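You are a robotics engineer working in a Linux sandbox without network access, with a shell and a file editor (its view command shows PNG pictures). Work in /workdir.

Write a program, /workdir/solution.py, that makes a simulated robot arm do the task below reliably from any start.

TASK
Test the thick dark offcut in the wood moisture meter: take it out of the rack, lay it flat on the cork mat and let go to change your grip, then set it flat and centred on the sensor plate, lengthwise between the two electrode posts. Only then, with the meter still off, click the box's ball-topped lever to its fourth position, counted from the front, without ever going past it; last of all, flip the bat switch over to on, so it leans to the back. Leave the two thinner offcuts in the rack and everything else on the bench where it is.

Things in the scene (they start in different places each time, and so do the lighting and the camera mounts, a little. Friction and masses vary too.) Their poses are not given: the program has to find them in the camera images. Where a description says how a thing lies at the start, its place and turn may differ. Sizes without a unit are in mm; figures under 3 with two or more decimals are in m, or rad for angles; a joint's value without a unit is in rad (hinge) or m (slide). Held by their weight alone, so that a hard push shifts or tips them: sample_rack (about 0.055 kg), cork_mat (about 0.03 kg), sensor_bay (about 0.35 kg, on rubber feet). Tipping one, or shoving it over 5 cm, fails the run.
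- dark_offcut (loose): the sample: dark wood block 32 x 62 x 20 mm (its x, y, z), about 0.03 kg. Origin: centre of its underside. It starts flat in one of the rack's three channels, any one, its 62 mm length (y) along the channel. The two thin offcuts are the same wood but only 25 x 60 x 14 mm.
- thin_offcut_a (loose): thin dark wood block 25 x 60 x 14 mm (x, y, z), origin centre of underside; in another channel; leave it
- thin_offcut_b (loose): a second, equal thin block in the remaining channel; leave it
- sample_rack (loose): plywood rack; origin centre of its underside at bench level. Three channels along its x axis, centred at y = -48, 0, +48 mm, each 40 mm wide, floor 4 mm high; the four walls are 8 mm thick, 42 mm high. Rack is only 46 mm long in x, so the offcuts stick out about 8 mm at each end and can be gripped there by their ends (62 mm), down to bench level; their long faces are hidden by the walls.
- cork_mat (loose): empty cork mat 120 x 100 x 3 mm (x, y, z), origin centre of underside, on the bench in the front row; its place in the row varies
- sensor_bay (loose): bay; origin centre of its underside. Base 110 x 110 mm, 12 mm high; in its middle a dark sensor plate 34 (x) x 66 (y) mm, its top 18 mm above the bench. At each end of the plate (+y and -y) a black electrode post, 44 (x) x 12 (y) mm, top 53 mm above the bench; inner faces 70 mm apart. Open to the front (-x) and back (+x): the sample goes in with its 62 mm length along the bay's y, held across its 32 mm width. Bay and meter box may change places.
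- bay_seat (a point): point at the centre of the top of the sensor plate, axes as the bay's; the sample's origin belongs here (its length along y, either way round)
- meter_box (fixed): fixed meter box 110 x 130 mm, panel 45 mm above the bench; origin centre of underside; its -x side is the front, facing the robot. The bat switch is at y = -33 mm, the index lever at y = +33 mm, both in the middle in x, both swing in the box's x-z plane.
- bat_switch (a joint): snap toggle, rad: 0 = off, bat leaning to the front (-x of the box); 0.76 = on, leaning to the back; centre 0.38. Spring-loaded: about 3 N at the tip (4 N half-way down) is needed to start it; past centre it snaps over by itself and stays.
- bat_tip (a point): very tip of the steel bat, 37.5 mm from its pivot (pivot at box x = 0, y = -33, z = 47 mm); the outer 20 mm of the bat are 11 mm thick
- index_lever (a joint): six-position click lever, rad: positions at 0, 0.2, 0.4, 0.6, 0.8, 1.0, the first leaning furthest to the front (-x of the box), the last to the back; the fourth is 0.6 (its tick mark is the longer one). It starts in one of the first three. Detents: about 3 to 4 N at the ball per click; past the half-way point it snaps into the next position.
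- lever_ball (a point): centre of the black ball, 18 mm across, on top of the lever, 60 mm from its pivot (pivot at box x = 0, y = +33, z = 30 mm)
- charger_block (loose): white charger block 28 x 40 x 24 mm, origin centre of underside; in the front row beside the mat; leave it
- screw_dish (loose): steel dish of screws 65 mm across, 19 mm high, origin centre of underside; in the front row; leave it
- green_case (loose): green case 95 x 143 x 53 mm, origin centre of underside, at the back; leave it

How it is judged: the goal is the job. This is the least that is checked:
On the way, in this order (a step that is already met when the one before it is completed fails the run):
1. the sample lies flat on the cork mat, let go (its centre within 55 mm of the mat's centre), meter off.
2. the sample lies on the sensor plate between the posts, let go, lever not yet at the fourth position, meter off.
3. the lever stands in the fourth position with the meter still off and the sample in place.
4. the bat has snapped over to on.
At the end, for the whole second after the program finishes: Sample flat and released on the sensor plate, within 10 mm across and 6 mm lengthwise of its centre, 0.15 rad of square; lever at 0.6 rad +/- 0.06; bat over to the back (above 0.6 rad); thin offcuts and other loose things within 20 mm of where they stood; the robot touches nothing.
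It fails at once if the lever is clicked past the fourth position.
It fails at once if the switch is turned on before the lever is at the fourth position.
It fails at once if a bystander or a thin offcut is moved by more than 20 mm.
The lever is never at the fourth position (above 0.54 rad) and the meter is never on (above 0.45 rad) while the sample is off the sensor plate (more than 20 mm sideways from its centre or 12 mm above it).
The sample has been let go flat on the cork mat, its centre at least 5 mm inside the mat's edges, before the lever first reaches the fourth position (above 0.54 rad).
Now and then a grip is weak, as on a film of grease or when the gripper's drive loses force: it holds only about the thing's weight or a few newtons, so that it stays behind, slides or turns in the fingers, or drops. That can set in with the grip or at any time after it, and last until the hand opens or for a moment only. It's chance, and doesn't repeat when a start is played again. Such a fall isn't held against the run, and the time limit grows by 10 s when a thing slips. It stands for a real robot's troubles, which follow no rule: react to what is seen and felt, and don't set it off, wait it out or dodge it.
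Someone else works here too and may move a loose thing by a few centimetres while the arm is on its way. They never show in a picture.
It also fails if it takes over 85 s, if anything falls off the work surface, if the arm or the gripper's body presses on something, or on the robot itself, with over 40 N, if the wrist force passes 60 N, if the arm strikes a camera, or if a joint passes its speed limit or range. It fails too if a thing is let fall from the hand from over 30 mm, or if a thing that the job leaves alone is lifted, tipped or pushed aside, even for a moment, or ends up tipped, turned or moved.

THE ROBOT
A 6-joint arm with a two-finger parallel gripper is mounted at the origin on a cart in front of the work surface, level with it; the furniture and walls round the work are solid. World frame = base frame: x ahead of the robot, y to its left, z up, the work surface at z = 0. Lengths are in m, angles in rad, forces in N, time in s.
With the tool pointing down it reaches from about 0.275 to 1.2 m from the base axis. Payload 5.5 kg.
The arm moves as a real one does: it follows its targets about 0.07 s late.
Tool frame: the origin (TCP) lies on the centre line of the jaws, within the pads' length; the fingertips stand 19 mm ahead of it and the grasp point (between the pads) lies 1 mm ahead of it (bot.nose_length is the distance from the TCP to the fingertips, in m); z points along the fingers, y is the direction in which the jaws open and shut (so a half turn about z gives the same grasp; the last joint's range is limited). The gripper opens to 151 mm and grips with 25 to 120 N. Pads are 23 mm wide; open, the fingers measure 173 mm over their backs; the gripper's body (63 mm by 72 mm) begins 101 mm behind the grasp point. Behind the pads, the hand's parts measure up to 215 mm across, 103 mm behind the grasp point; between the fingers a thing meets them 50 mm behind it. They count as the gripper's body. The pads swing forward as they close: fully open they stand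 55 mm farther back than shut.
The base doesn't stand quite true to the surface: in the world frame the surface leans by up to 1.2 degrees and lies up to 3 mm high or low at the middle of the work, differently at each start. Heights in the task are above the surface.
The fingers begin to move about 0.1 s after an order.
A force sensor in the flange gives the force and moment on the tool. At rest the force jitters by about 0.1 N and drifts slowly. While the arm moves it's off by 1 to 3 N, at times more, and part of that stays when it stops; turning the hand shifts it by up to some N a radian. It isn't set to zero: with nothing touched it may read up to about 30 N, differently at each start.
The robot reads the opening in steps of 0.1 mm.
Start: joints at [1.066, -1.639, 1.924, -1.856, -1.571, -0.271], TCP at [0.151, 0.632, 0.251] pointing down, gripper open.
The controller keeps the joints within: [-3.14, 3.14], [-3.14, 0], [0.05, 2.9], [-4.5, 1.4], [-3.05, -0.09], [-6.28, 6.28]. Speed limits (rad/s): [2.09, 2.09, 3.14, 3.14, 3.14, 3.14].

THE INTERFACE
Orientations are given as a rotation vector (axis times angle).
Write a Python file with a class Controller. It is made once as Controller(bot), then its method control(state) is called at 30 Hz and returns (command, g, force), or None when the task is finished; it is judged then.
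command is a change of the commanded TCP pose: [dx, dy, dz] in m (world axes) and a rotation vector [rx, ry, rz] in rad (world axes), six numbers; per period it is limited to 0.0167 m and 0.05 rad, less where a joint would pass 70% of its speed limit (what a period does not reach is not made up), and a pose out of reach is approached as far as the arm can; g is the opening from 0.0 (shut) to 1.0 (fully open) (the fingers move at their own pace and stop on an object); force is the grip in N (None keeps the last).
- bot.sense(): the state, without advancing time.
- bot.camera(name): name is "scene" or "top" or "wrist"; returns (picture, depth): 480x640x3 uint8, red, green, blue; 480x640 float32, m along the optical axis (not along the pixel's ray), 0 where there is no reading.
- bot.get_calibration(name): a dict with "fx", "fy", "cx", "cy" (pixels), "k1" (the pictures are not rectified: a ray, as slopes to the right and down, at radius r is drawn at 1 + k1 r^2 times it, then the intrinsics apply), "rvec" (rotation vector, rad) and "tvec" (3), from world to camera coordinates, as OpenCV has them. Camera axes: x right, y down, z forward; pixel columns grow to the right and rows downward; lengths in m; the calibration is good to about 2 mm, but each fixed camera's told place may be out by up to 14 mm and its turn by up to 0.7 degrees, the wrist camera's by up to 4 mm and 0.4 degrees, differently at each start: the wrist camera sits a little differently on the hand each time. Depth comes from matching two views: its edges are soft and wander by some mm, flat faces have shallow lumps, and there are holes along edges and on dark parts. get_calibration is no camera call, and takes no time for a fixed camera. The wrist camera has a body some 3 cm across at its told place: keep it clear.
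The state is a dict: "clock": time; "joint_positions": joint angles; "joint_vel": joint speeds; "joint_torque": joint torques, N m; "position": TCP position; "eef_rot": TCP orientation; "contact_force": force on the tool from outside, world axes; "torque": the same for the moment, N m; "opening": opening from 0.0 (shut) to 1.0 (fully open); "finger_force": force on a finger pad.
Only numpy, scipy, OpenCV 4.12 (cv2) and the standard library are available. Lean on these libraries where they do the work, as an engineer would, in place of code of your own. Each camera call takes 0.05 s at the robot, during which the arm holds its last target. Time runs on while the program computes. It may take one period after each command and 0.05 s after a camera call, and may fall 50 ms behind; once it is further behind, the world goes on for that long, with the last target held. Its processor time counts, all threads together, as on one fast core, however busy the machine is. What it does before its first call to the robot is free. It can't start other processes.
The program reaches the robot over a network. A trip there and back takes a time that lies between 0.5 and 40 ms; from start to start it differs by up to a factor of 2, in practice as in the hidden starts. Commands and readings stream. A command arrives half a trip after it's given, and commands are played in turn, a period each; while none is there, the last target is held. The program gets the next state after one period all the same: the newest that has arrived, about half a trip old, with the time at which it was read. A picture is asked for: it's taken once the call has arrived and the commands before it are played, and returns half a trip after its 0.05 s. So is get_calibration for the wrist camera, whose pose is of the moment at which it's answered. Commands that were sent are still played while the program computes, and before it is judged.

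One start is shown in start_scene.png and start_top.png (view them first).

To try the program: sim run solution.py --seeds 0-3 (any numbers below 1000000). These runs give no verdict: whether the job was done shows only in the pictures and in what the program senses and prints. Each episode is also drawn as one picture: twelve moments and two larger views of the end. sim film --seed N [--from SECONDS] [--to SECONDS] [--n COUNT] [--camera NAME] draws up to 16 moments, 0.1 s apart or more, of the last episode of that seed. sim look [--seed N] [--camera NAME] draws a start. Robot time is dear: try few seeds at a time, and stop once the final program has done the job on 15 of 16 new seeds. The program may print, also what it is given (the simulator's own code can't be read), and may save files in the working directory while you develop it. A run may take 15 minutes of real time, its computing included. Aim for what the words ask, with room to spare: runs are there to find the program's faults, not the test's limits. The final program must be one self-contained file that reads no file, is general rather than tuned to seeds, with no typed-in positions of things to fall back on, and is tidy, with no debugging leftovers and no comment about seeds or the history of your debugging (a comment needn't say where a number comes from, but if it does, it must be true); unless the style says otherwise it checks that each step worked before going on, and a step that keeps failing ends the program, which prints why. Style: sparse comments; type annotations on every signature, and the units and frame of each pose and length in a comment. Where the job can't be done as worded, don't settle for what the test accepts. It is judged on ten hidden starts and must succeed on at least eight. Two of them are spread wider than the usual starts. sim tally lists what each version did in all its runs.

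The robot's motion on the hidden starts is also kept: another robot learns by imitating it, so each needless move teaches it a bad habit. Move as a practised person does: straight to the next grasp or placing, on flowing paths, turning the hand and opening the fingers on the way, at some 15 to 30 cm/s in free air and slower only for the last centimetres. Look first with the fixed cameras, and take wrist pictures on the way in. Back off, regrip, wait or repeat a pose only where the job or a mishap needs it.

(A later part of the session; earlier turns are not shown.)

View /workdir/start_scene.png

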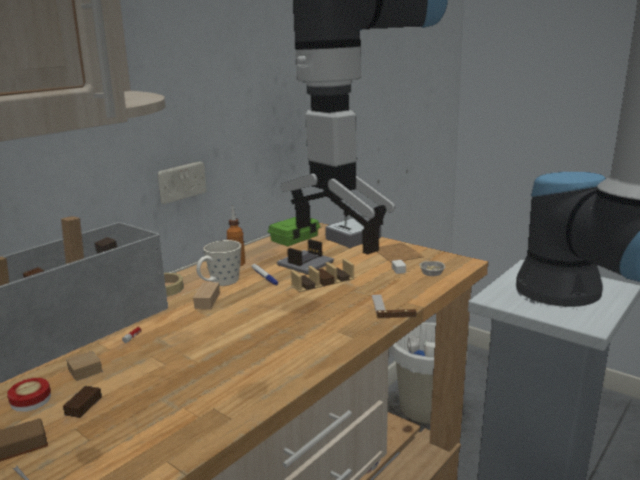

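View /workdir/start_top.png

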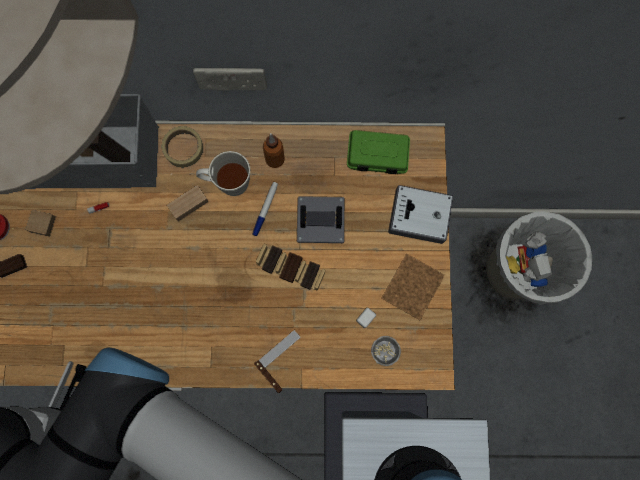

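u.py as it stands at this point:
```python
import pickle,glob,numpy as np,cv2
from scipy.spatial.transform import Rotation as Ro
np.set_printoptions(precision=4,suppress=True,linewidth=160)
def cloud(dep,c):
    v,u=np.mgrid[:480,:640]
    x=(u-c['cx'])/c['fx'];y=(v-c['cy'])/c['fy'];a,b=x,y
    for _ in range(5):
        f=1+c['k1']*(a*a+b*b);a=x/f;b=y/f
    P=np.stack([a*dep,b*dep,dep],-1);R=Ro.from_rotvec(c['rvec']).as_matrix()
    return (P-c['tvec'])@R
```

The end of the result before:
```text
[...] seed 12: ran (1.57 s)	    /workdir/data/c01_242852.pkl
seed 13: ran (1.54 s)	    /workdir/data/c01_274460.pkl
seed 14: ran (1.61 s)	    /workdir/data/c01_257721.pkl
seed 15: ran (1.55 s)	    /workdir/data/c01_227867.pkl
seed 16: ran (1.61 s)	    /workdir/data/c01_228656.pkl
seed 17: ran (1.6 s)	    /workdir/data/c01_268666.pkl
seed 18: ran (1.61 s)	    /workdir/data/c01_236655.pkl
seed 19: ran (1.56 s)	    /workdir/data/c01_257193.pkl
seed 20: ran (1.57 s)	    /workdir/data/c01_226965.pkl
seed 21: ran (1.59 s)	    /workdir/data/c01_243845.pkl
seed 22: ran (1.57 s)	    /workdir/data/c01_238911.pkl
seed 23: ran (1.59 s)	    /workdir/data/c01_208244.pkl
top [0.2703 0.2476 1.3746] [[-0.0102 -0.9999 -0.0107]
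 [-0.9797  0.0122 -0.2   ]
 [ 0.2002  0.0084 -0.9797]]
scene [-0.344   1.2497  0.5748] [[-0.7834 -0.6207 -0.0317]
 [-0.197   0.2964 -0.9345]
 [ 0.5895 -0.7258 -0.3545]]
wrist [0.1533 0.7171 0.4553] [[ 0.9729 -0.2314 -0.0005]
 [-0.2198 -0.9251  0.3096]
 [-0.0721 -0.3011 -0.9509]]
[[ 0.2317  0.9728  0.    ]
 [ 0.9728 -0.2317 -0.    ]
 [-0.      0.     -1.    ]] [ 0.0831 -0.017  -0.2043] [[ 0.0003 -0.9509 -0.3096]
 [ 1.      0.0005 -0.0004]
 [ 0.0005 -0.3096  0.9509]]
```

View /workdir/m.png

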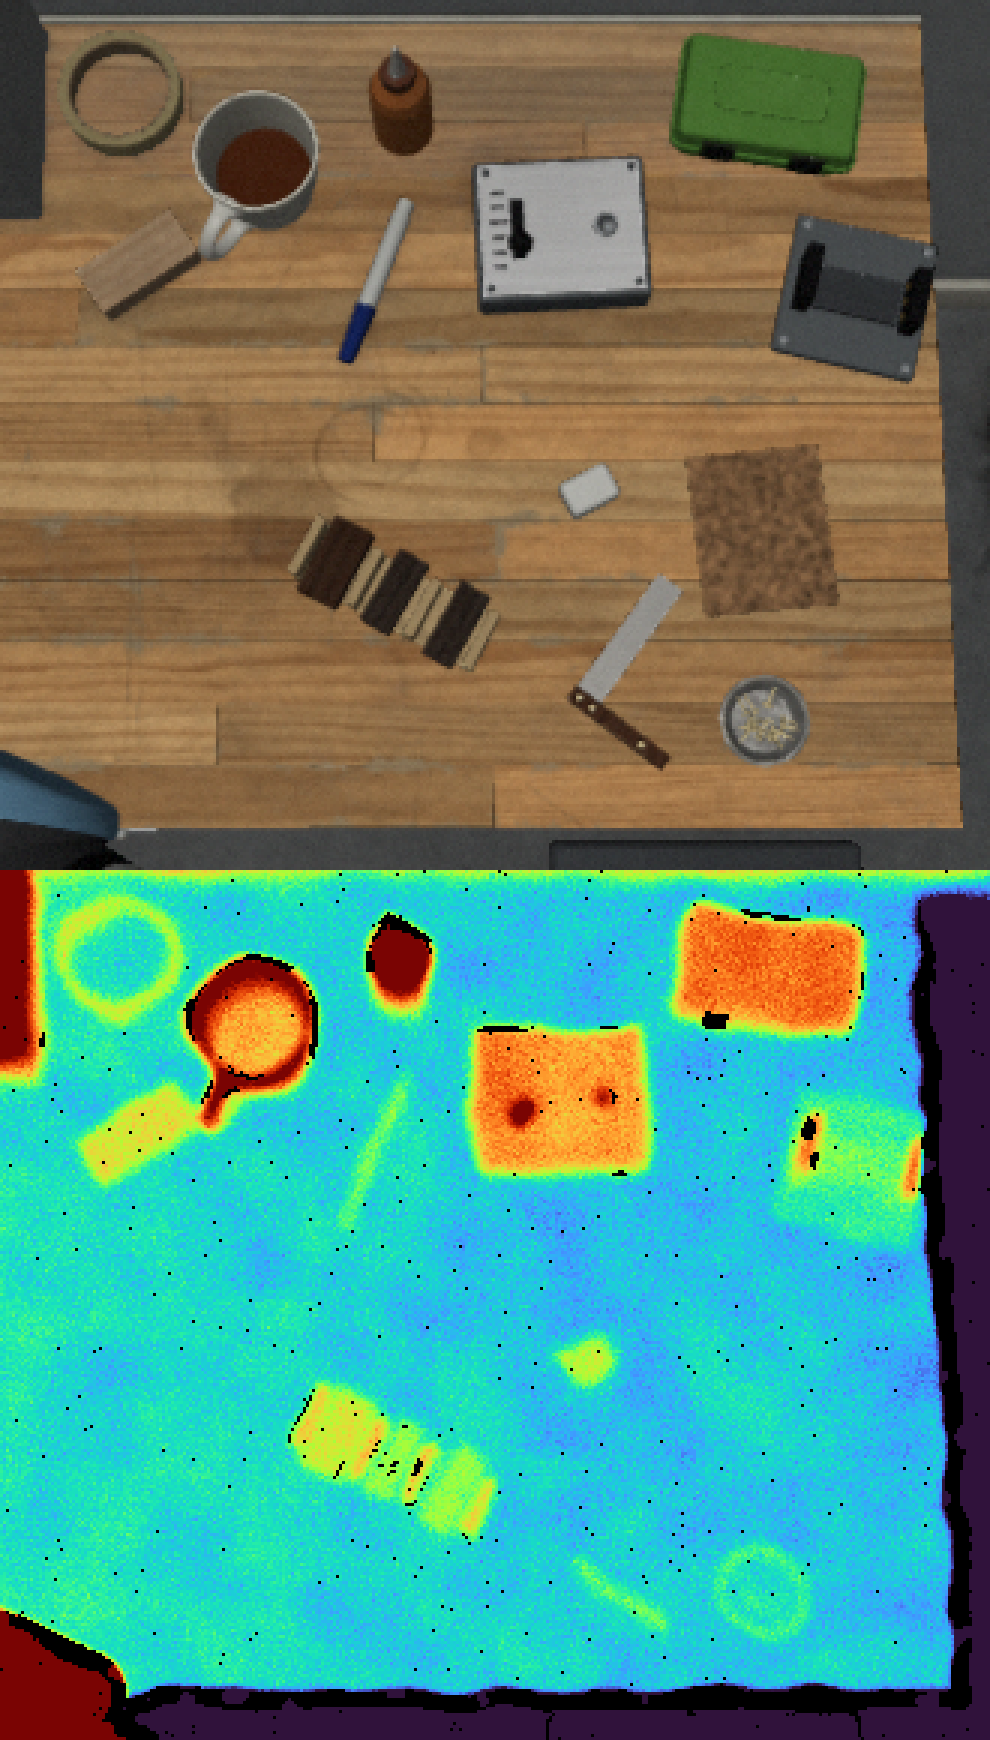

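```bash
cd /workdir/data; i=0; for n in c00_265068 c01_262611 c01_266236 c01_247934 c01_284028 c01_266180 c01_223174 c01_227904 c01_281644 c01_225670 c01_245500 c01_241128 c01_242852 c01_274460 c01_257721 c01_227867 c01_228656 c01_268666 c01_236655 c01_257193 c01_226965 c01_243845 c01_238911 c01_208244; do mv $n.pkl s$i.pkl; i=$((i+1)); done; cd ..; python3 -c "
from u import *
I=[]
for s in range(24):
    d=pickle.load(open(f'data/s{s}.pkl','rb'));im,dep,c=d['top']
    y,x=np.meshgrid(np.arange(.55,-.2,-.0015),np.arange(.95,.25,-.0015))
    p=np.stack([x,y,0*x],-1)@Ro.from_rotvec(c['rvec']).as_matrix().T+c['tvec']
    u=p[...,0]/p[...,2]*c['fx']+c['cx'];v=p[...,1]/p[...,2]*c['fy']+c['cy']
    o=cv2.remap(im[...,::-1].copy(),u.astype('f4'),v.astype('f4'),1);cv2.putText(o,str(s),(5,20),0,.7,(0,255,255),2);I.append(o)
for k in range(2):cv2.imwrite(f'm{k}.png',np.vstack([np.hstack(I[k*12+r*4:k*12+r*4+4]) for r in range(3)]))
"
```

View /workdir/m0.png

View /workdir/m1.png

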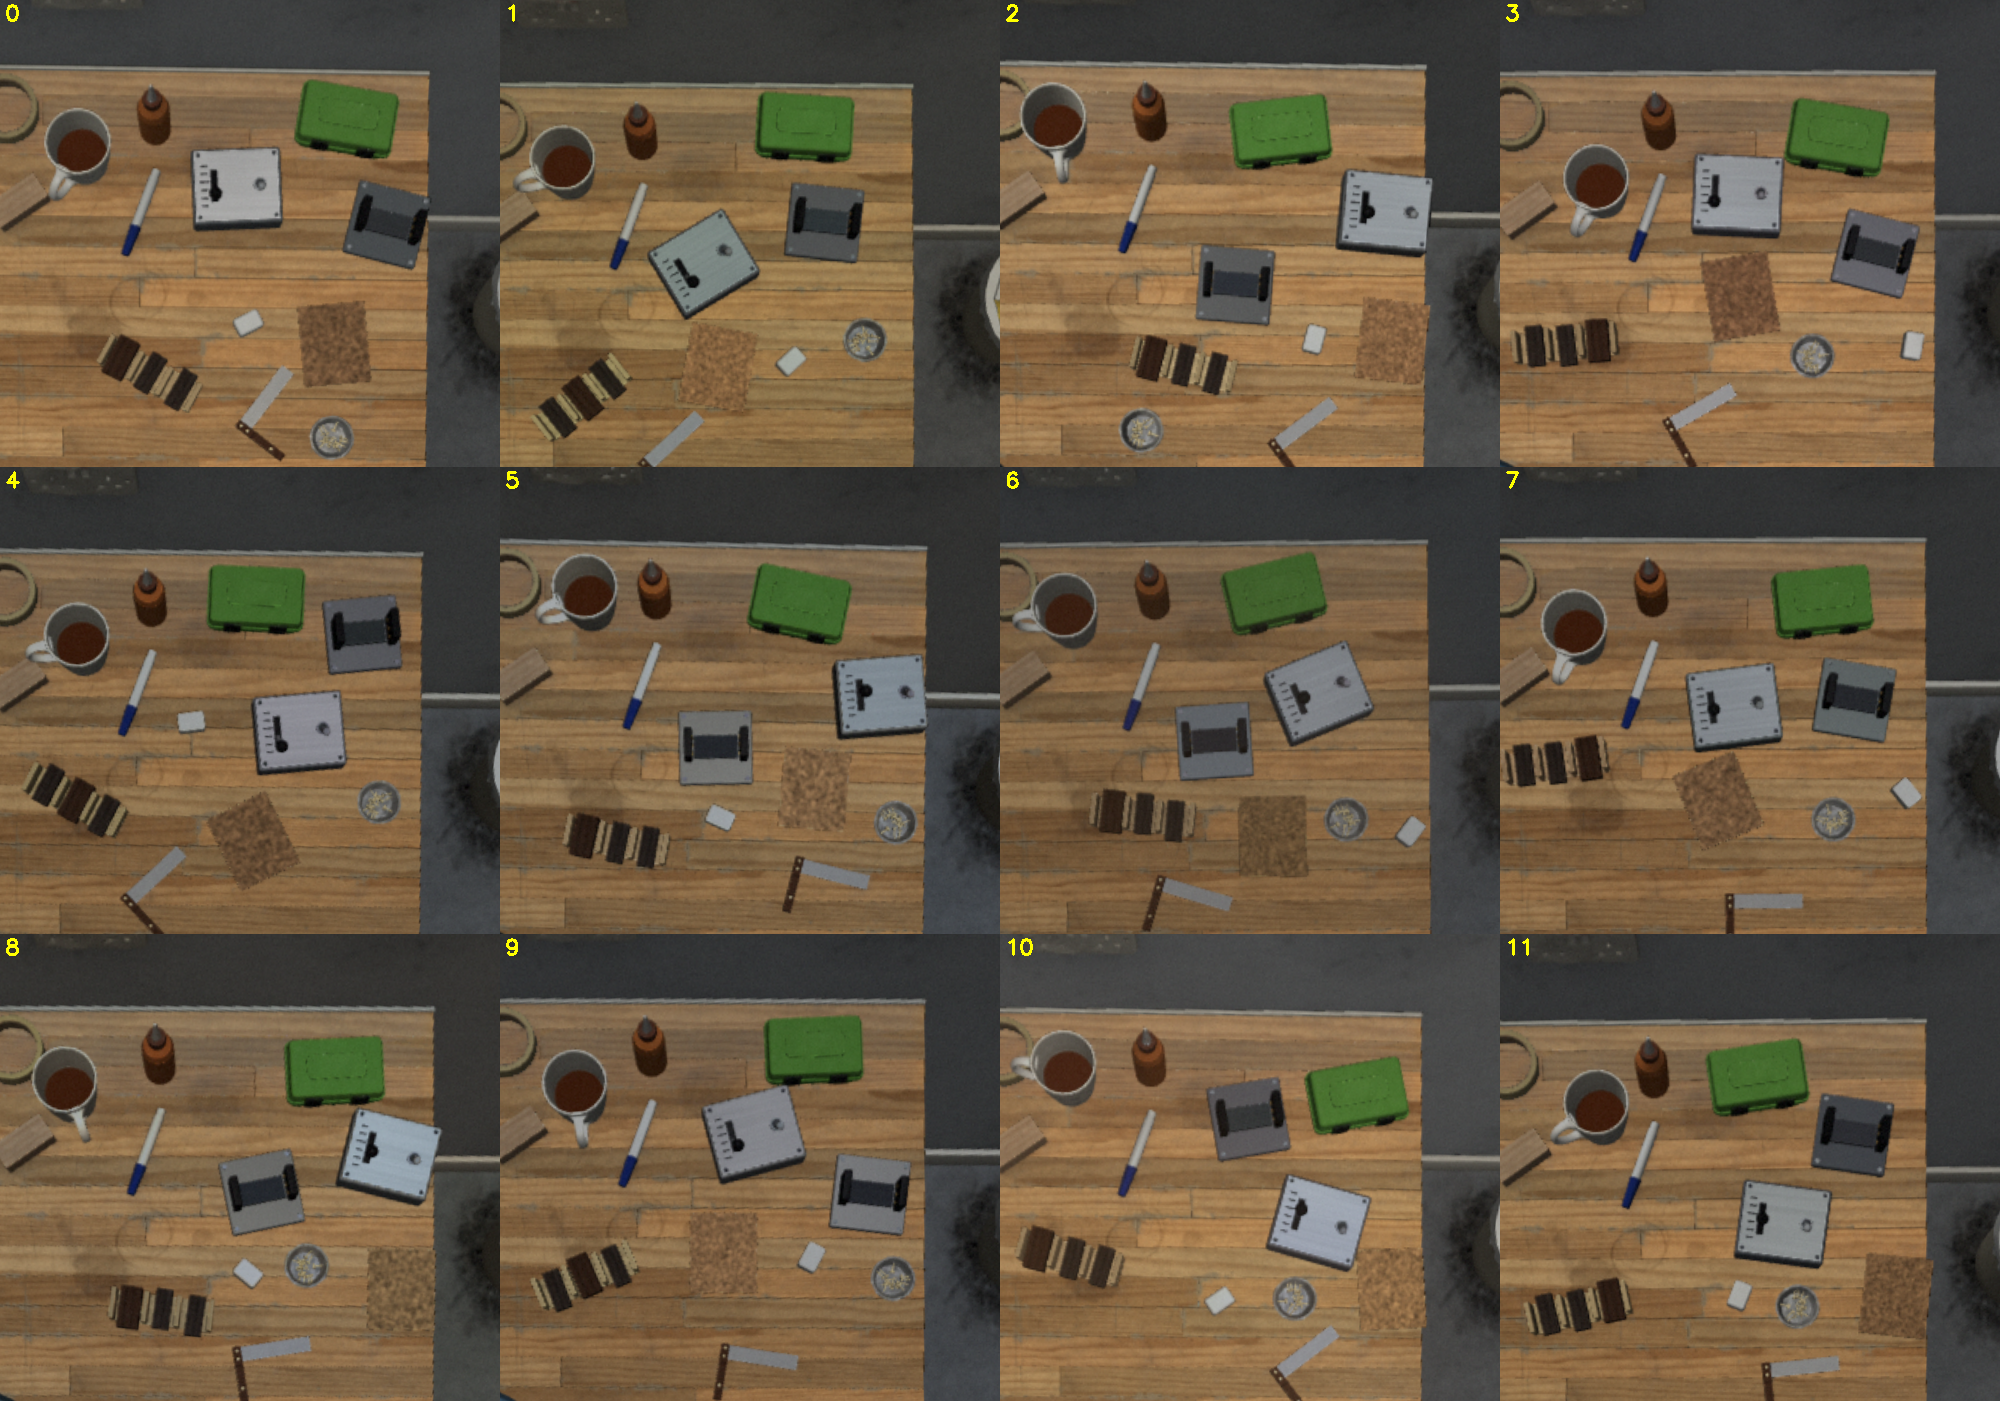

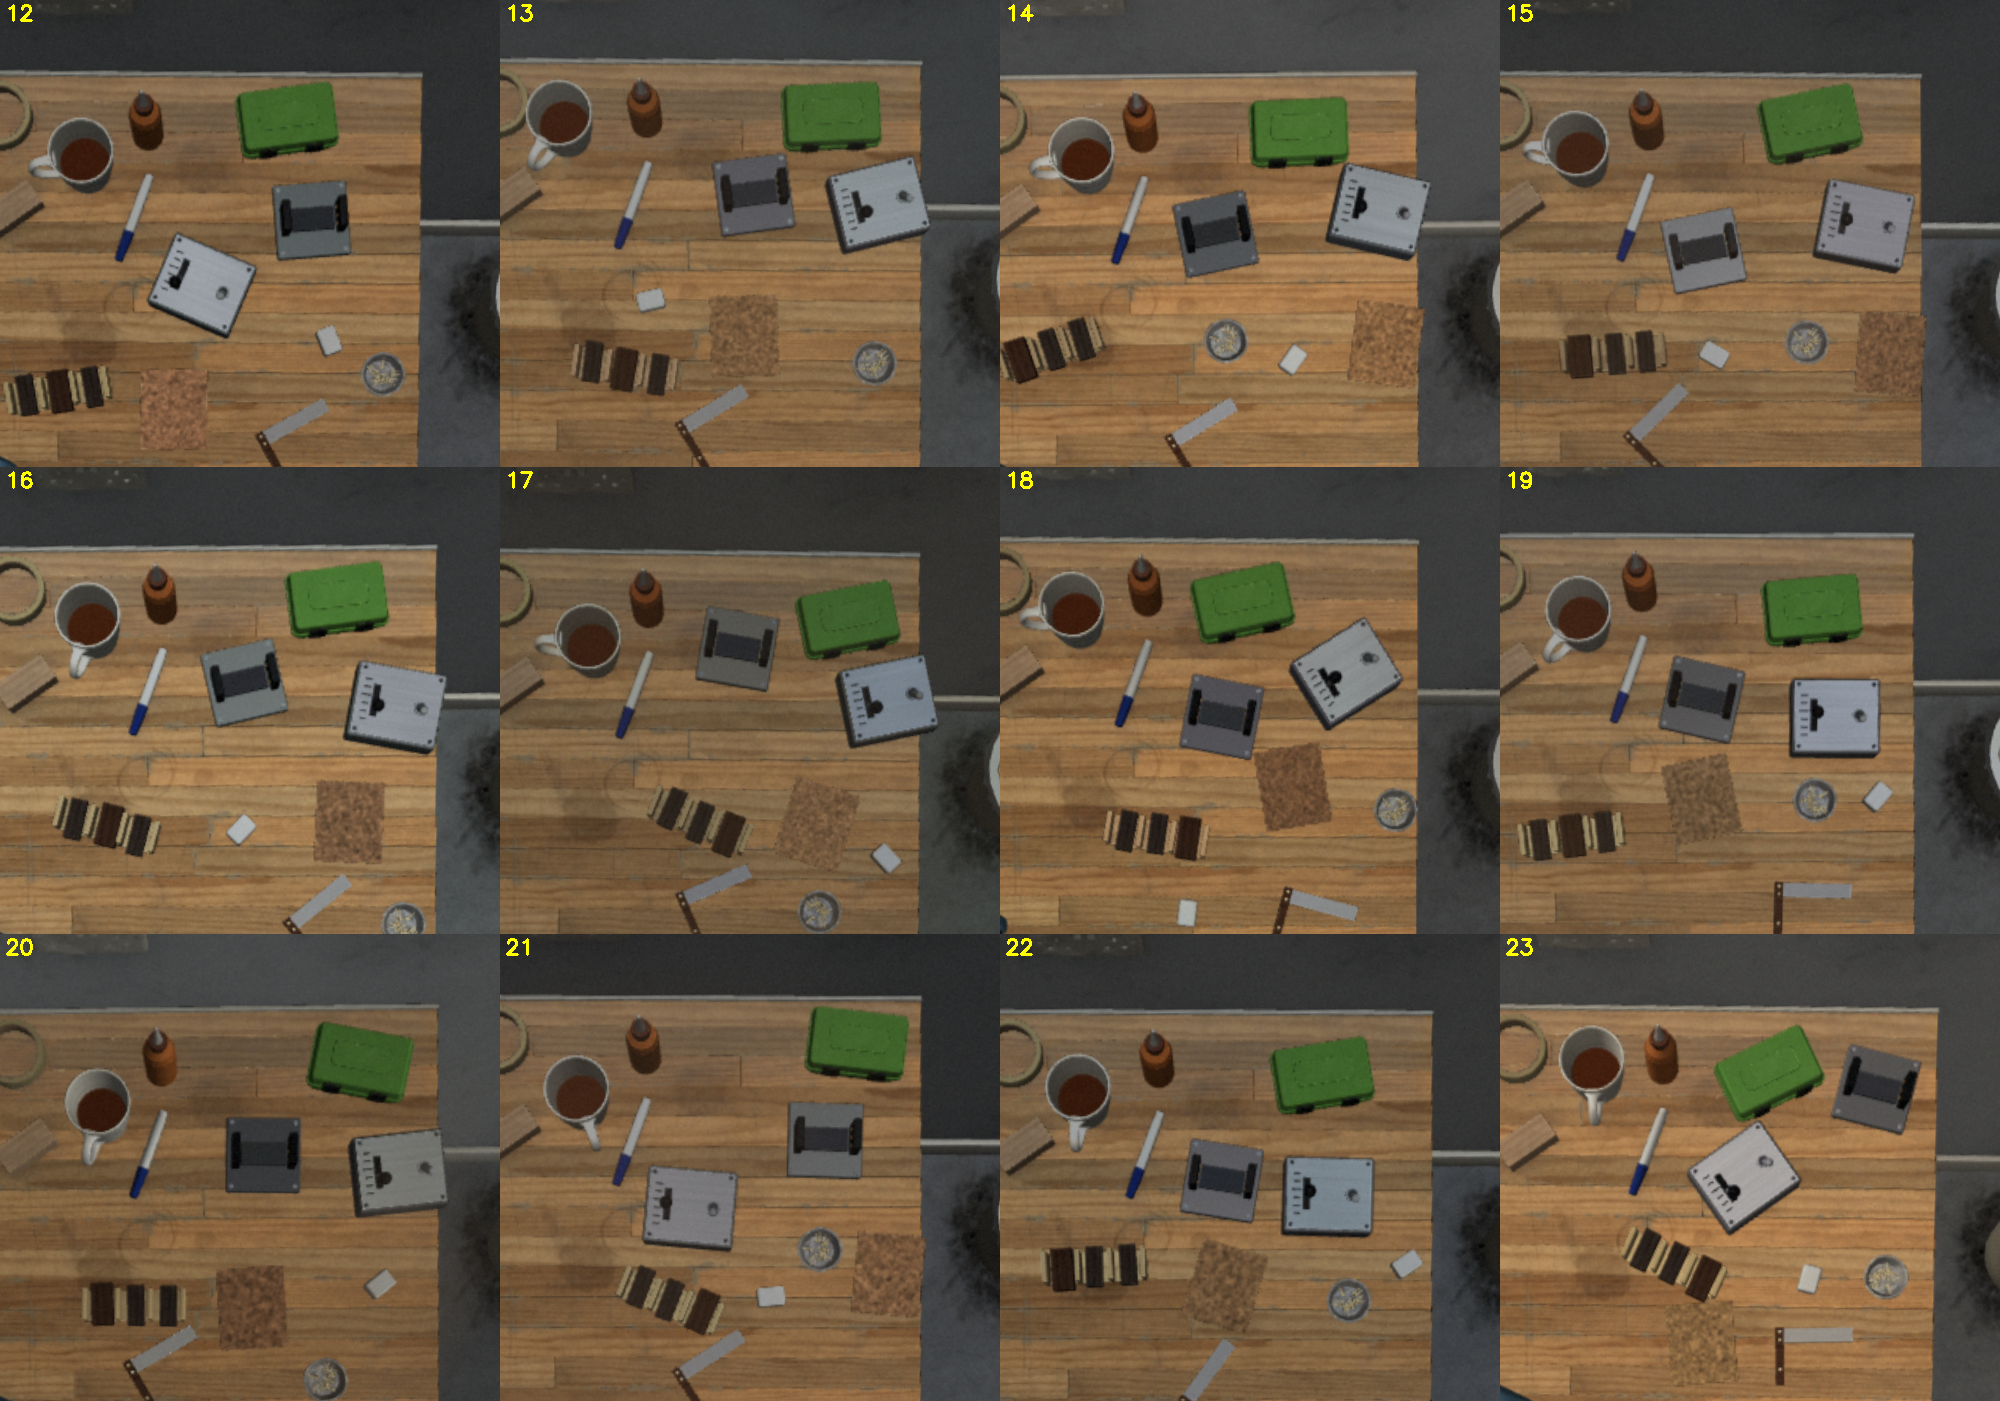

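```bash
cd /workdir; cat > p0.py <<'E'
from __future__ import annotations
import cv2, numpy as np
from scipy.spatial.transform import Rotation
cv2.setNumThreads(1)
class Lens:
    def __init__(self, cal):
        self.f=np.array([cal['fx'],cal['fy']]);self.c=np.array([cal['cx'],cal['cy']]);self.k1=cal['k1']
        v,u=np.mgrid[0:480:2,0:640:2].astype('f4')
        x,y=(u-cal['cx'])/cal['fx'],(v-cal['cy'])/cal['fy']
        r2=x*x+y*y;s=1+self.k1*r2
        for _ in range(2): s=1+self.k1*r2/s**2
        self.rays=np.dstack([x/s,y/s,np.ones_like(x)]).astype('f4')
class View:
    def __init__(self,rgb,depth,lens,R,o):
        self.rgb,self.depth,self.lens,self.R,self.o=rgb,depth,lens,R,o
        d=depth[::2,::2]
        self.P=cv2.transform(lens.rays*d[...,None],np.c_[R,o].astype('f4'))
        self.valid=d>0
        p=self.P[::4,::4].reshape(-1,3);c=rgb[::8,::8].reshape(-1,3).astype('f4')
        p=p[self.valid[::4,::4].ravel()&(abs(p[:,2])<.04)&(c[:,0]>1.25*c[:,2])]
        A=np.c_[p[:,:2],np.ones(len(p))].astype(float);pl=np.array([0,0,np.median(p[:,2])])
        for tol in(.015,.008,.004,.003):
            k=abs(A@pl-p[:,2])<tol;pl=np.linalg.lstsq(A[k],p[k,2],rcond=None)[0]
        self.plane=pl
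        self.H=self.P[...,2]-(self.P[...,0]*pl[0]+self.P[...,1]*pl[1]+pl[2]).astype('f4')
    def project(self,p):
        q=(p-self.o)@self.R;s=q[...,:2]/q[...,2:]
        return s*(1+self.lens.k1*(s*s).sum(-1,keepdims=True))*self.lens.f+self.lens.c
    def ortho(self,lo,n,res,h):
        x,y=np.meshgrid(lo[0]+res*np.arange(n[0]),lo[1]+res*np.arange(n[1]),indexing='ij')
        uv=self.project(np.dstack([x,y,x*self.plane[0]+y*self.plane[1]+self.plane[2]+h])).astype('f4')
        H=np.where(self.valid,self.H,np.nan).astype('f4')
        return cv2.remap(self.rgb,uv,None,1),cv2.remap(H,uv/2,None,0,borderValue=np.nan)
def view(t,lens=None):
    R=Rotation.from_rotvec(t[2]['rvec']).as_matrix().T
    return View(t[0],t[1],lens or Lens(t[2]),R,-R@t[2]['tvec'])
E
python3 -c "
from u import *
from p0 import *
I=[]
for s in range(24):
    d=pickle.load(open(f'data/s{s}.pkl','rb'));v=view(d['top'])
    c=d['wrist'][2];R=Ro.from_rotvec(c['rvec']).as_matrix();st=d['state'];T=Ro.from_rotvec(st['eef_rot']).as_matrix()
    print(s,v.plane,T.T@(-R.T@c['tvec']-st['position']),Ro.from_matrix(T.T@R.T).as_rotvec(),c['fx'],c['cx'])
    rgb,H=v.ortho((.25,-.2),(300,350),.002,0)
    g=np.log(cv2.cvtColor(rgb,cv2.COLOR_RGB2GRAY).astype('f4')+8)
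    e=np.sqrt(np.maximum(cv2.cornerMinEigenVal(cv2.GaussianBlur(g,(0,0),.8),5),0))
    I.append(np.clip(e*10000,0,255).astype('u1')[::-1,::-1])
cv2.imwrite('m0.png',np.vstack([np.hstack(I[r*6:r*6+6]) for r in range(4)]))
im,dep,c=d['wrist'];h=cv2.applyColorMap(np.clip(dep/.3*255,0,255).astype('u1'),cv2.COLORMAP_TURBO);h[dep==0]=0
cv2.imwrite('m1.png',np.hstack([im[...,::-1],h]))
"
```

View /workdir/m0.png

View /workdir/m1.png

```text
0 [-0.0027  0.0127  0.007 ] [ 0.0831 -0.017  -0.2043] [-0.2467 -0.2474  1.5562] 341.75192612002985 319.296079049346
1 [-0.0188  0.008   0.    ] [ 0.0831 -0.017  -0.2043] [-0.2467 -0.2474  1.5562] 341.75192612002985 319.296079049346
2 [0.0074 0.0188 0.0017] [ 0.0831 -0.017  -0.2043] [-0.2467 -0.2474  1.5562] 341.75192612002985 319.296079049346
3 [ 0.0187 -0.0025 -0.005 ] [ 0.0831 -0.017  -0.2043] [-0.2467 -0.2474  1.5562] 341.75192612002985 319.296079049346
4 [-0.0142 -0.0014  0.003 ] [ 0.0831 -0.017  -0.2043] [-0.2467 -0.2474  1.5562] 341.75192612002985 319.296079049346
5 [ 0.0013  0.0166 -0.018 ] [ 0.0831 -0.017  -0.2043] [-0.2467 -0.2474  1.5562] 341.75192612002985 319.296079049346
6 [-0.0126 -0.0042  0.0151] [ 0.0831 -0.017  -0.2043] [-0.2467 -0.2474  1.5562] 341.75192612002985 319.296079049346
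7 [ 0.0196  0.0157 -0.0148] [ 0.0831 -0.017  -0.2043] [-0.2467 -0.2474  1.5562] 341.75192612002985 319.296079049346
8 [-0.0068 -0.0042  0.0125] [ 0.0831 -0.017  -0.2043] [-0.2467 -0.2474  1.5562] 341.75192612002985 319.296079049346
9 [-0.0121 -0.0099  0.0169] [ 0.0831 -0.017  -0.2043] [-0.2467 -0.2474  1.5562] 341.75192612002985 319.296079049346
10 [-0.0147  0.018   0.0038] [ 0.0831 -0.017  -0.2043] [-0.2467 -0.2474  1.5562] 341.75192612002985 319.296079049346
11 [ 0.0011 -0.0084 -0.0033] [ 0.0831 -0.017  -0.2043] [-0.2467 -0.2474  1.5562] 341.75192612002985 319.296079049346
12 [ 0.0176 -0.0026 -0.0129] [ 0.0831 -0.017  -0.2043] [-0.2467 -0.2474  1.5562] 341.75192612002985 319.296079049346
13 [0.0017 0.0097 0.0079] [ 0.0831 -0.017  -0.2043] [-0.2467 -0.2474  1.5562] 341.75192612002985 319.296079049346
14 [ 0.0101 -0.0089 -0.0008] [ 0.0831 -0.017  -0.2043] [-0.2467 -0.2474  1.5562] 341.75192612002985 319.296079049346
15 [ 0.0011  0.0193 -0.0104] [ 0.0831 -0.017  -0.2043] [-0.2467 -0.2474  1.5562] 341.75192612002985 319.296079049346
16 [-0.0013 -0.0164  0.0029] [ 0.0831 -0.017  -0.2043] [-0.2467 -0.2474  1.5562] 341.75192612002985 319.296079049346
17 [ 0.0016  0.0184 -0.005 ] [ 0.0831 -0.017  -0.2043] [-0.2467 -0.2474  1.5562] 341.75192612002985 319.296079049346
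18 [ 0.0145  0.009  -0.0206] [ 0.0831 -0.017  -0.2043] [-0.2467 -0.2474  1.5562] 341.75192612002985 319.296079049346
19 [ 0.0161  0.0134 -0.0142] [ 0.0831 -0.017  -0.2043] [-0.2467 -0.2474  1.5562] 341.75192612002985 319.296079049346
20 [ 0.0086 -0.0204  0.0129] [ 0.0831 -0.017  -0.2043] [-0.2467 -0.2474  1.5562] 341.75192612002985 319.296079049346
21 [-0.0086 -0.0031  0.0238] [ 0.0831 -0.017  -0.2043] [-0.2467 -0.2474  1.5562] 341.75192612002985 319.296079049346
22 [-0.0032 -0.0058  0.0033] [ 0.0831 -0.017  -0.2043] [-0.2467 -0.2474  1.5562] 341.75192612002985 319.296079049346
23 [ 0.0102 -0.011  -0.0045] [ 0.0831 -0.017  -0.2043] [-0.2467 -0.2474  1.5562] 341.75192612002985 319.296079049346
```

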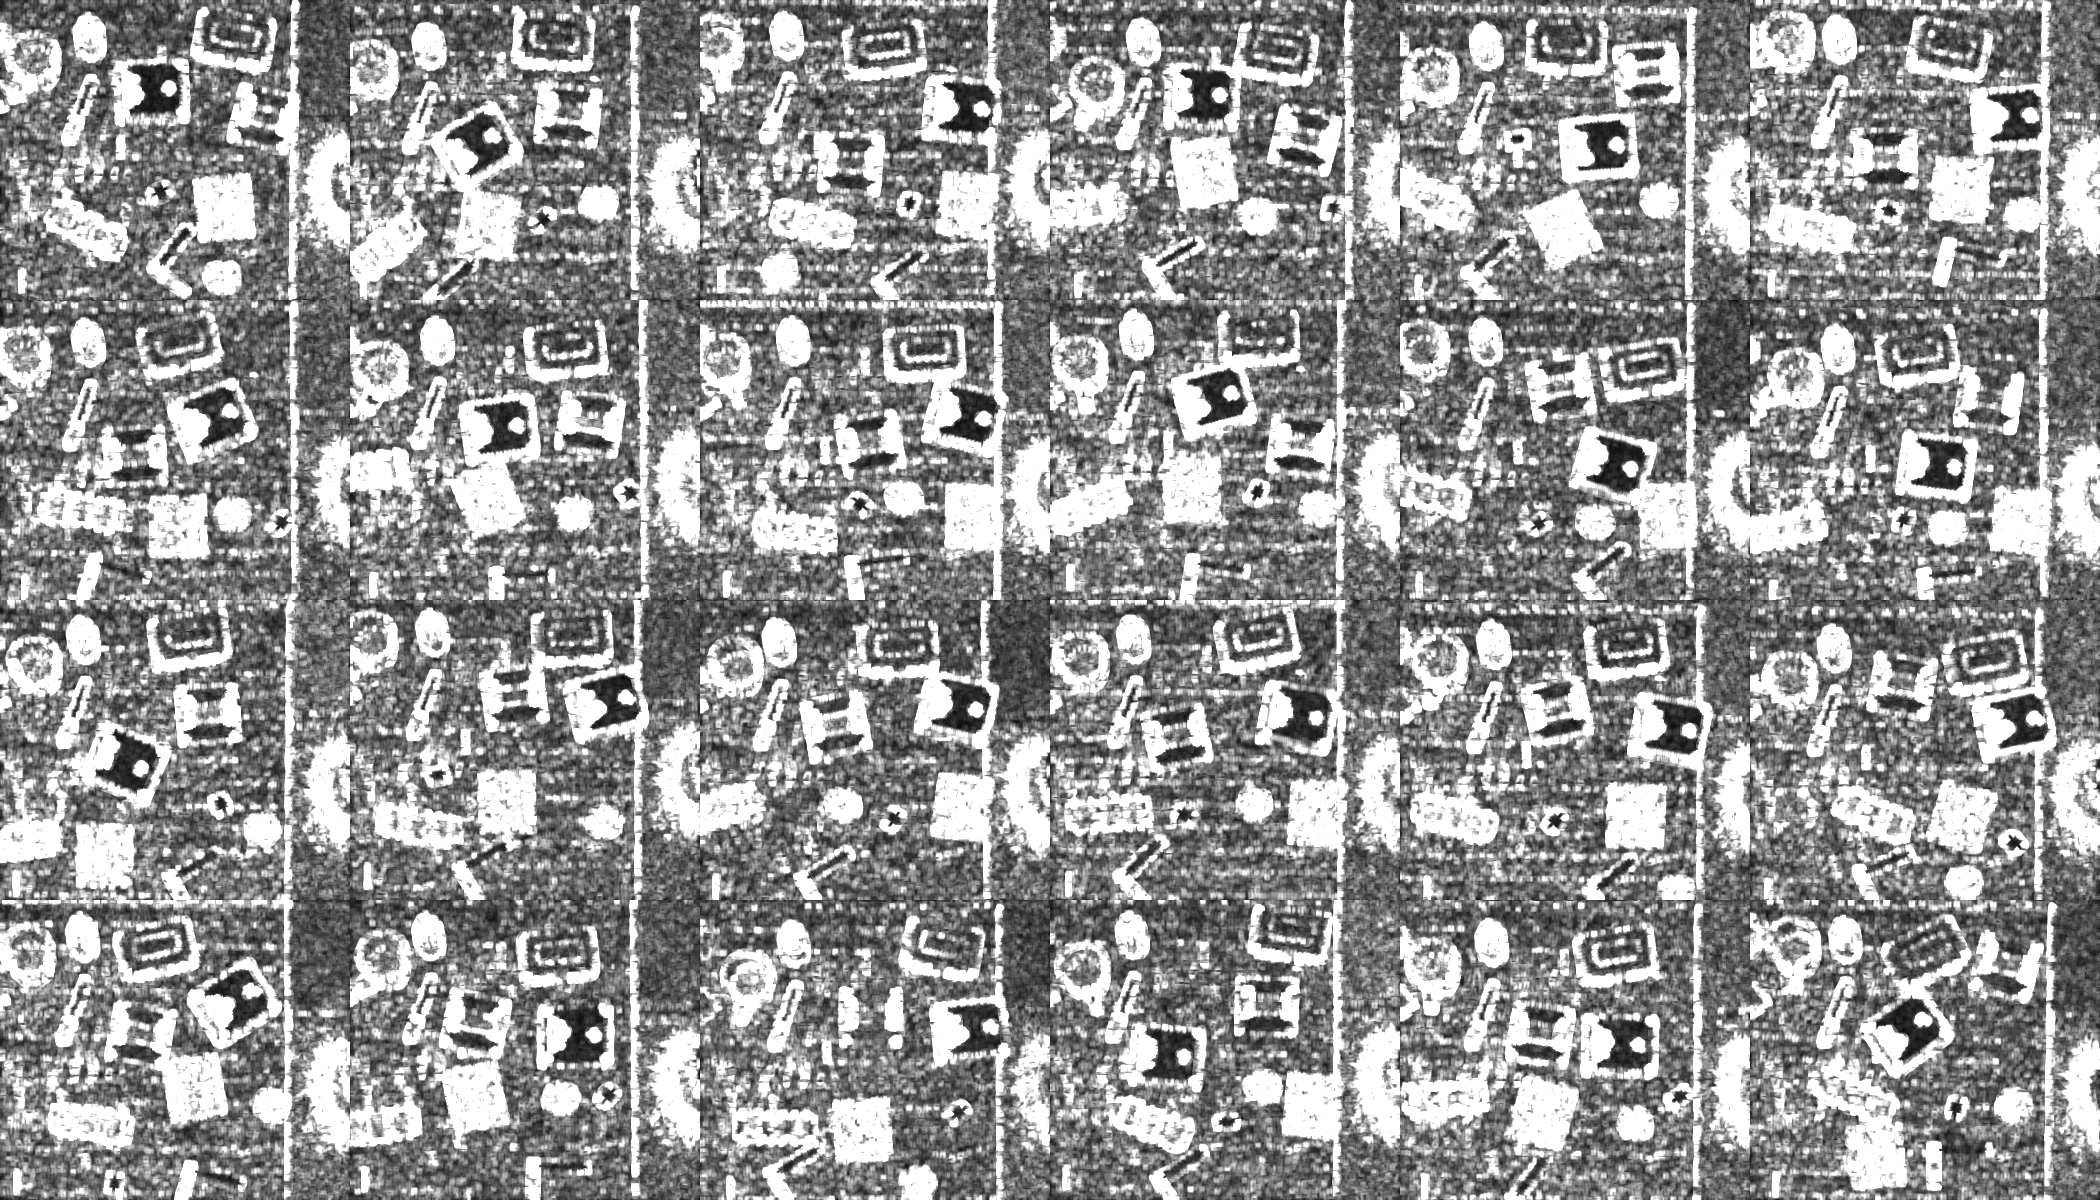

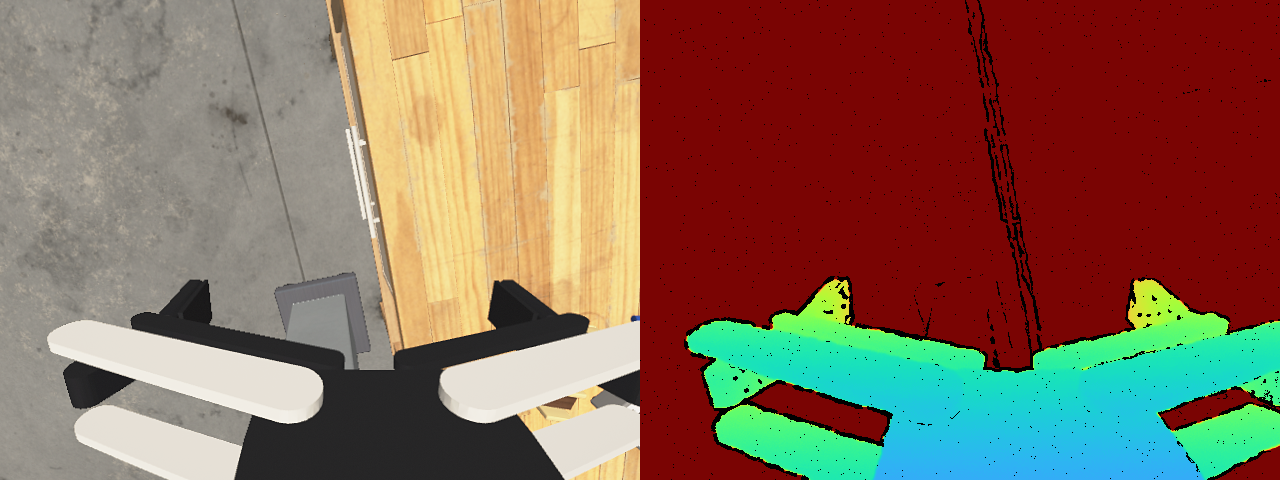

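```bash
cd /workdir; cat >> p0.py <<'E'
def rot(a): return np.array([[np.cos(a),-np.sin(a)],[np.sin(a),np.cos(a)]])
def wrap(a,p=np.pi): return (a+p/2)%p-p/2
RES=.004
def stencil(rects,yaw,ring=.012):
    r=max(np.hypot(abs(x)+a/2+ring,abs(y)+b/2+ring) for x,y,a,b in rects);n=int(r/RES)
    g=np.stack(np.meshgrid(*[np.arange(-n,n+1)*RES]*2,indexing='ij'),-1)@rot(yaw)
    d=np.min([np.maximum(abs(g[...,0]-x)-a/2,abs(g[...,1]-y)-b/2) for x,y,a,b in rects],0)
    i=np.clip(.5-d/RES,0,1);o=np.clip(.5-(d-ring)/RES,0,1)-i
    return (i/i.sum()-.6*o/o.sum()).astype('f4')
YAWS=np.radians(np.arange(-90,90,6))
SH={'box':(.045,[(0,0,.11,.13)]),'bay':(.012,[(0,0,.11,.11)]),'mat':(.003,[(0,0,.12,.1)]),'rack':(.02,[(0,y,.06,.027) for y in(-.048,0,.048)])}
ST={k:[stencil(v[1],a) for a in YAWS] for k,v in SH.items()}
def feature(name,rgb,H):
    c=rgb.astype('f4');g=cv2.cvtColor(c,cv2.COLOR_RGB2GRAY)
    brown=c[...,0]>1.2*c[...,2]+2;grey=~brown&(c[...,1]<1.3*c[...,2]+4)
    flat=brown&(abs(H)<.008)
    if name=='box': return grey&(abs(H-.045)<.012)
    if name=='bay': return grey&(H>.004)&(H<.03)
    if name=='rack': return (g<.6*np.median(g[flat]))&(H>.008)&(H<.04)
    e=cv2.cornerMinEigenVal(cv2.GaussianBlur(np.log(g+8),(0,0),.8),5)
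    return flat&(e>.015**2)
def coarse(v,name,lo=(.2,-.3),n=(384,480)):
    rgb,H=v.ortho(lo,n,RES/2,SH[name][0])
    f=cv2.resize(feature(name,rgb,H).astype('f4'),None,fx=.5,fy=.5,interpolation=cv2.INTER_AREA)
    best=(-9,)
    for a,s in zip(YAWS,ST[name]):
        _,m,_,p=cv2.minMaxLoc(cv2.filter2D(f,-1,s,borderType=cv2.BORDER_CONSTANT))
        if m>best[0]:best=(m,lo[0]+RES*(p[1]+.25),lo[1]+RES*(p[0]+.25),a)
    return np.array(best)
E
python3 -c "
from u import *
from p0 import *
import time
for s in range(24):
    d=pickle.load(open(f'data/s{s}.pkl','rb'));t=time.time();v=view(d['top']);t1=time.time()
    print(s,*[np.round(coarse(v,k),2) for k in SH],round(t1-t,3),round(time.time()-t1,3))
"
```

```text
0 [0.84 0.66 0.2  0.  ] [ 0.78  0.61 -0.03 -0.21] [ 0.66  0.42  0.05 -1.47] [ 0.76  0.39  0.32 -0.52] 0.004 0.34
1 [0.81 0.55 0.25 0.52] [ 0.79  0.62  0.06 -0.1 ] [0.64 0.41 0.22 1.36] [0.81 0.35 0.42 0.63] 0.002 0.333
2 [ 0.84  0.62 -0.01 -0.1 ] [ 0.79  0.52  0.2  -0.1 ] [ 0.69  0.44 -0.03  0.  ] [ 0.78  0.4   0.27 -0.21] 0.002 0.333
3 [ 0.84  0.64  0.2  -0.1 ] [ 0.77  0.56 -0.01 -0.21] [ 0.65  0.49  0.18 -1.36] [0.72 0.43 0.44 0.1 ] 0.002 0.33
4 [0.84 0.55 0.11 0.1 ] [ 0.77  0.7   0.01 -1.47] [ 0.67  0.4   0.18 -1.15] [ 0.7   0.45  0.43 -0.52] 0.002 0.334
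5 [ 0.82  0.6  -0.01  0.1 ] [ 0.81  0.53  0.23 -1.57] [0.64 0.45 0.08 1.47] [ 0.65  0.39  0.37 -0.21] 0.002 0.343
6 [0.83 0.6  0.08 0.42] [ 0.8   0.54  0.23 -1.47] [ 0.61  0.38  0.14 -1.57] [ 0.79  0.43  0.33 -0.1 ] 0.002 0.349
7 [0.84 0.58 0.2  0.1 ] [ 0.76  0.6   0.02 -0.21] [ 0.59  0.47  0.23 -1.15] [0.75 0.5  0.46 0.1 ] 0.002 0.336
8 [ 0.82  0.6  -0.02 -0.31] [ 0.79  0.56  0.16 -1.36] [ 0.65  0.42 -0.04 -0.1 ] [ 0.77  0.38  0.3  -0.1 ] 0.002 0.35
9 [0.84 0.64 0.17 0.31] [ 0.8   0.56  0.   -0.1 ] [ 0.65  0.45  0.21 -1.57] [0.72 0.43 0.42 0.42] 0.002 0.351
10 [ 0.83  0.51  0.08 -0.31] [ 0.79  0.67  0.18 -1.36] [ 0.72  0.42 -0.03  0.  ] [ 0.8   0.46  0.44 -0.31] 0.002 0.337
11 [ 0.8   0.51  0.13 -0.1 ] [ 0.78  0.64  0.03 -0.1 ] [ 0.68  0.41 -0.03 -0.1 ] [0.76 0.39 0.43 0.21] 0.002 0.334
12 [ 0.84  0.52  0.25 -0.42] [ 0.76  0.62  0.09 -1.47] [0.64 0.35 0.29 1.47] [0.72 0.36 0.46 0.1 ] 0.002 0.332
13 [ 0.84  0.63 -0.01  0.21] [ 0.78  0.65  0.17 -1.47] [ 0.66  0.46  0.18 -1.57] [ 0.78  0.4   0.36 -0.21] 0.002 0.328
14 [ 0.82  0.62 -0.   -0.21] [ 0.78  0.6   0.23 -1.36] [ 0.76  0.43 -0.02 -0.1 ] [0.77 0.43 0.47 0.31] 0.002 0.334
15 [ 0.85  0.6   0.01 -0.21] [ 0.79  0.57  0.25 -1.36] [ 0.75  0.43 -0.03  0.  ] [0.79 0.42 0.38 0.1 ] 0.002 0.342
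16 [ 0.81  0.58 -0.03 -0.21] [ 0.77  0.62  0.18 -1.36] [ 0.7   0.43  0.03 -1.57] [ 0.75  0.41  0.39 -0.21] 0.002 0.341
17 [ 0.81  0.59 -0.02  0.21] [ 0.76  0.67  0.2  -0.21] [0.68 0.43 0.07 1.26] [ 0.77  0.42  0.25 -0.42] 0.002 0.322
18 [0.84 0.63 0.04 0.52] [ 0.79  0.58  0.22 -0.21] [ 0.68  0.46  0.11 -1.36] [ 0.77  0.4   0.31 -0.1 ] 0.002 0.319
19 [0.86 0.56 0.05 0.  ] [ 0.77  0.6   0.25 -0.21] [ 0.64  0.44  0.25 -1.36] [0.77 0.39 0.44 0.1 ] 0.002 0.319
20 [ 0.79  0.58 -0.03  0.1 ] [ 0.79  0.61  0.16 -1.57] [ 0.65  0.4   0.18 -1.47] [0.8  0.39 0.34 0.  ] 0.002 0.321
21 [ 0.85  0.53  0.27 -0.1 ] [ 0.78  0.63  0.07 -1.57] [ 0.73  0.44 -0.02 -0.1 ] [ 0.8   0.4   0.29 -0.42] 0.002 0.32
22 [ 0.86  0.55  0.06 -0.1 ] [ 0.78  0.58  0.22 -0.21] [0.7  0.44 0.21 1.26] [0.77 0.45 0.4  0.1 ] 0.002 0.32
23 [0.85 0.58 0.18 0.63] [ 0.77  0.71 -0.01 -0.21] [ 0.64  0.32  0.25 -1.47] [ 0.78  0.45  0.29 -0.42] 0.002 0.318
```

```bash
cd /workdir; cp p0.py probe.py; cat >> probe.py <<'E'
import pickle
def tool(yaw): return Rotation.from_euler('xz',[np.pi,yaw])
class Controller:
    def __init__(s,bot):
        s.bot=bot;s.gen=s.run();s.g=1.;s.log=[];s.pics=[]
    def control(s,st):
        s.st=st;s.log.append((st,getattr(s,'p',np.zeros(4)).copy(),s.g))
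        d=next(s.gen,None)
        if d is None:
            pickle.dump((s.pics,s.log,s.objs),open('/workdir/data/p%d.pkl'%int(s.objs['box'][1]*1e4+s.objs['box'][2]*1e3),'wb'));return None
        s.p=s.p+d
        return [d[0],d[1],d[2],0,0,d[3]],s.g,25
    def pic(s,tag):
        a=s.bot.sense();r=s.bot.camera('wrist');b=s.bot.sense();c=s.bot.get_calibration('wrist');e=s.bot.sense()
        s.pics.append((tag,r+(c,),a,b,e))
    def go(s,t,pic=None,w=8):
        d=np.array(t)-s.p;n=int(30*max(np.linalg.norm(d[:3])/.17,abs(d[3])/.7,.5));u=np.linspace(0,1,n+1);u=np.diff(u**3*(10-15*u+6*u*u))
        for i,k in enumerate(u):
            if pic and i==n*2//3:s.pic(pic)
            yield d*k
        for _ in range(w):yield np.zeros(4)
    def run(s):
        R=Rotation.from_rotvec(s.st['eef_rot']).as_matrix();s.p=np.r_[s.st['position'],np.arctan2(R[1,0],R[0,0])]
        v=view(s.bot.camera('top')+(s.bot.get_calibration('top'),));o=s.objs={k:coarse(v,k) for k in SH}
        s.pic('start')
        def at(k,z,dy=0):return [o[k][1],o[k][2],z,wrap(o[k][3],np.pi/2 if k in('bay','mat') else np.pi)+np.pi/2+dy]
        s.g=.58
        yield from s.go(at('rack',.14),'mv');s.pic('rack')
        yield from s.go(at('rack',.085),'mv');s.pic('rack')
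        s.g=.41
        yield from s.go(at('rack',.14),w=0)
        yield from s.go(at('mat',.14),'mv');s.pic('mat')
        yield from s.go(at('mat',.075));s.pic('mat');s.g=.21
        yield from s.go(at('mat',.14),w=0)
        yield from s.go(at('bay',.14));s.pic('bay')
        yield from s.go(at('bay',.1));s.pic('bay');s.g=0
        yield from s.go(at('bay',.15),w=0)
        yield from s.go(at('box',.15));s.pic('box')
        t=at('box',.15,-np.pi/2);t[0]-=.04
        yield from s.go(t);s.pic('box')
E
sim run probe.py --seeds 0-3; ls data pics
```

```text
seed 0: ran (16.94 s, 0.43 s of it while the program computed)
  peaks (forces smoothed over 0.04 s; joint_speed as a share of its limit): {'wrist_N': 5.09, 'joint_speed': 0.48}
seed 1: ran (16.27 s, 0.43 s of it while the program computed)
  peaks (forces smoothed over 0.04 s; joint_speed as a share of its limit): {'wrist_N': 5.29, 'joint_speed': 0.46}
seed 2: ran (17.77 s, 0.42 s of it while the program computed)
  peaks (forces smoothed over 0.04 s; joint_speed as a share of its limit): {'wrist_N': 5.07, 'joint_speed': 0.41}; upsets: ['cork_mat was moved 19 mm at 6.3 s']
seed 3: ran (16.52 s, 0.48 s of it while the program computed)
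  peaks (forces smoothed over 0.04 s; joint_speed as a share of its limit): {'wrist_N': 5.36, 'joint_speed': 0.42}; upsets: ['cork_mat was moved 25 mm at 2.4 s']
seed 0 drawn, picture: /workdir/pics/film_28_0.png
seed 1 drawn, picture: /workdir/pics/film_28_1.png
seed 2 drawn, picture: /workdir/pics/film_28_2.png
seed 3 drawn, picture: /workdir/pics/film_28_3.png
4 run
data:
p5735.pkl
p6195.pkl
p6647.pkl
p6767.pkl
s0.pkl
s1.pkl
s10.pkl
s11.pkl
s12.pkl
s13.pkl
s14.pkl
s15.pkl
s16.pkl
s17.pkl
s18.pkl
s19.pkl
s2.pkl
s20.pkl
s21.pkl
s22.pkl
s23.pkl
s3.pkl
s4.pkl
s5.pkl
s6.pkl
s7.pkl
s8.pkl
s9.pkl

pics:
film_28_0.png
film_28_1.png
film_28_2.png
film_28_3.png
look_1.png
look_2.png
look_3.png
look_4.png
look_5.png
look_6.png
```

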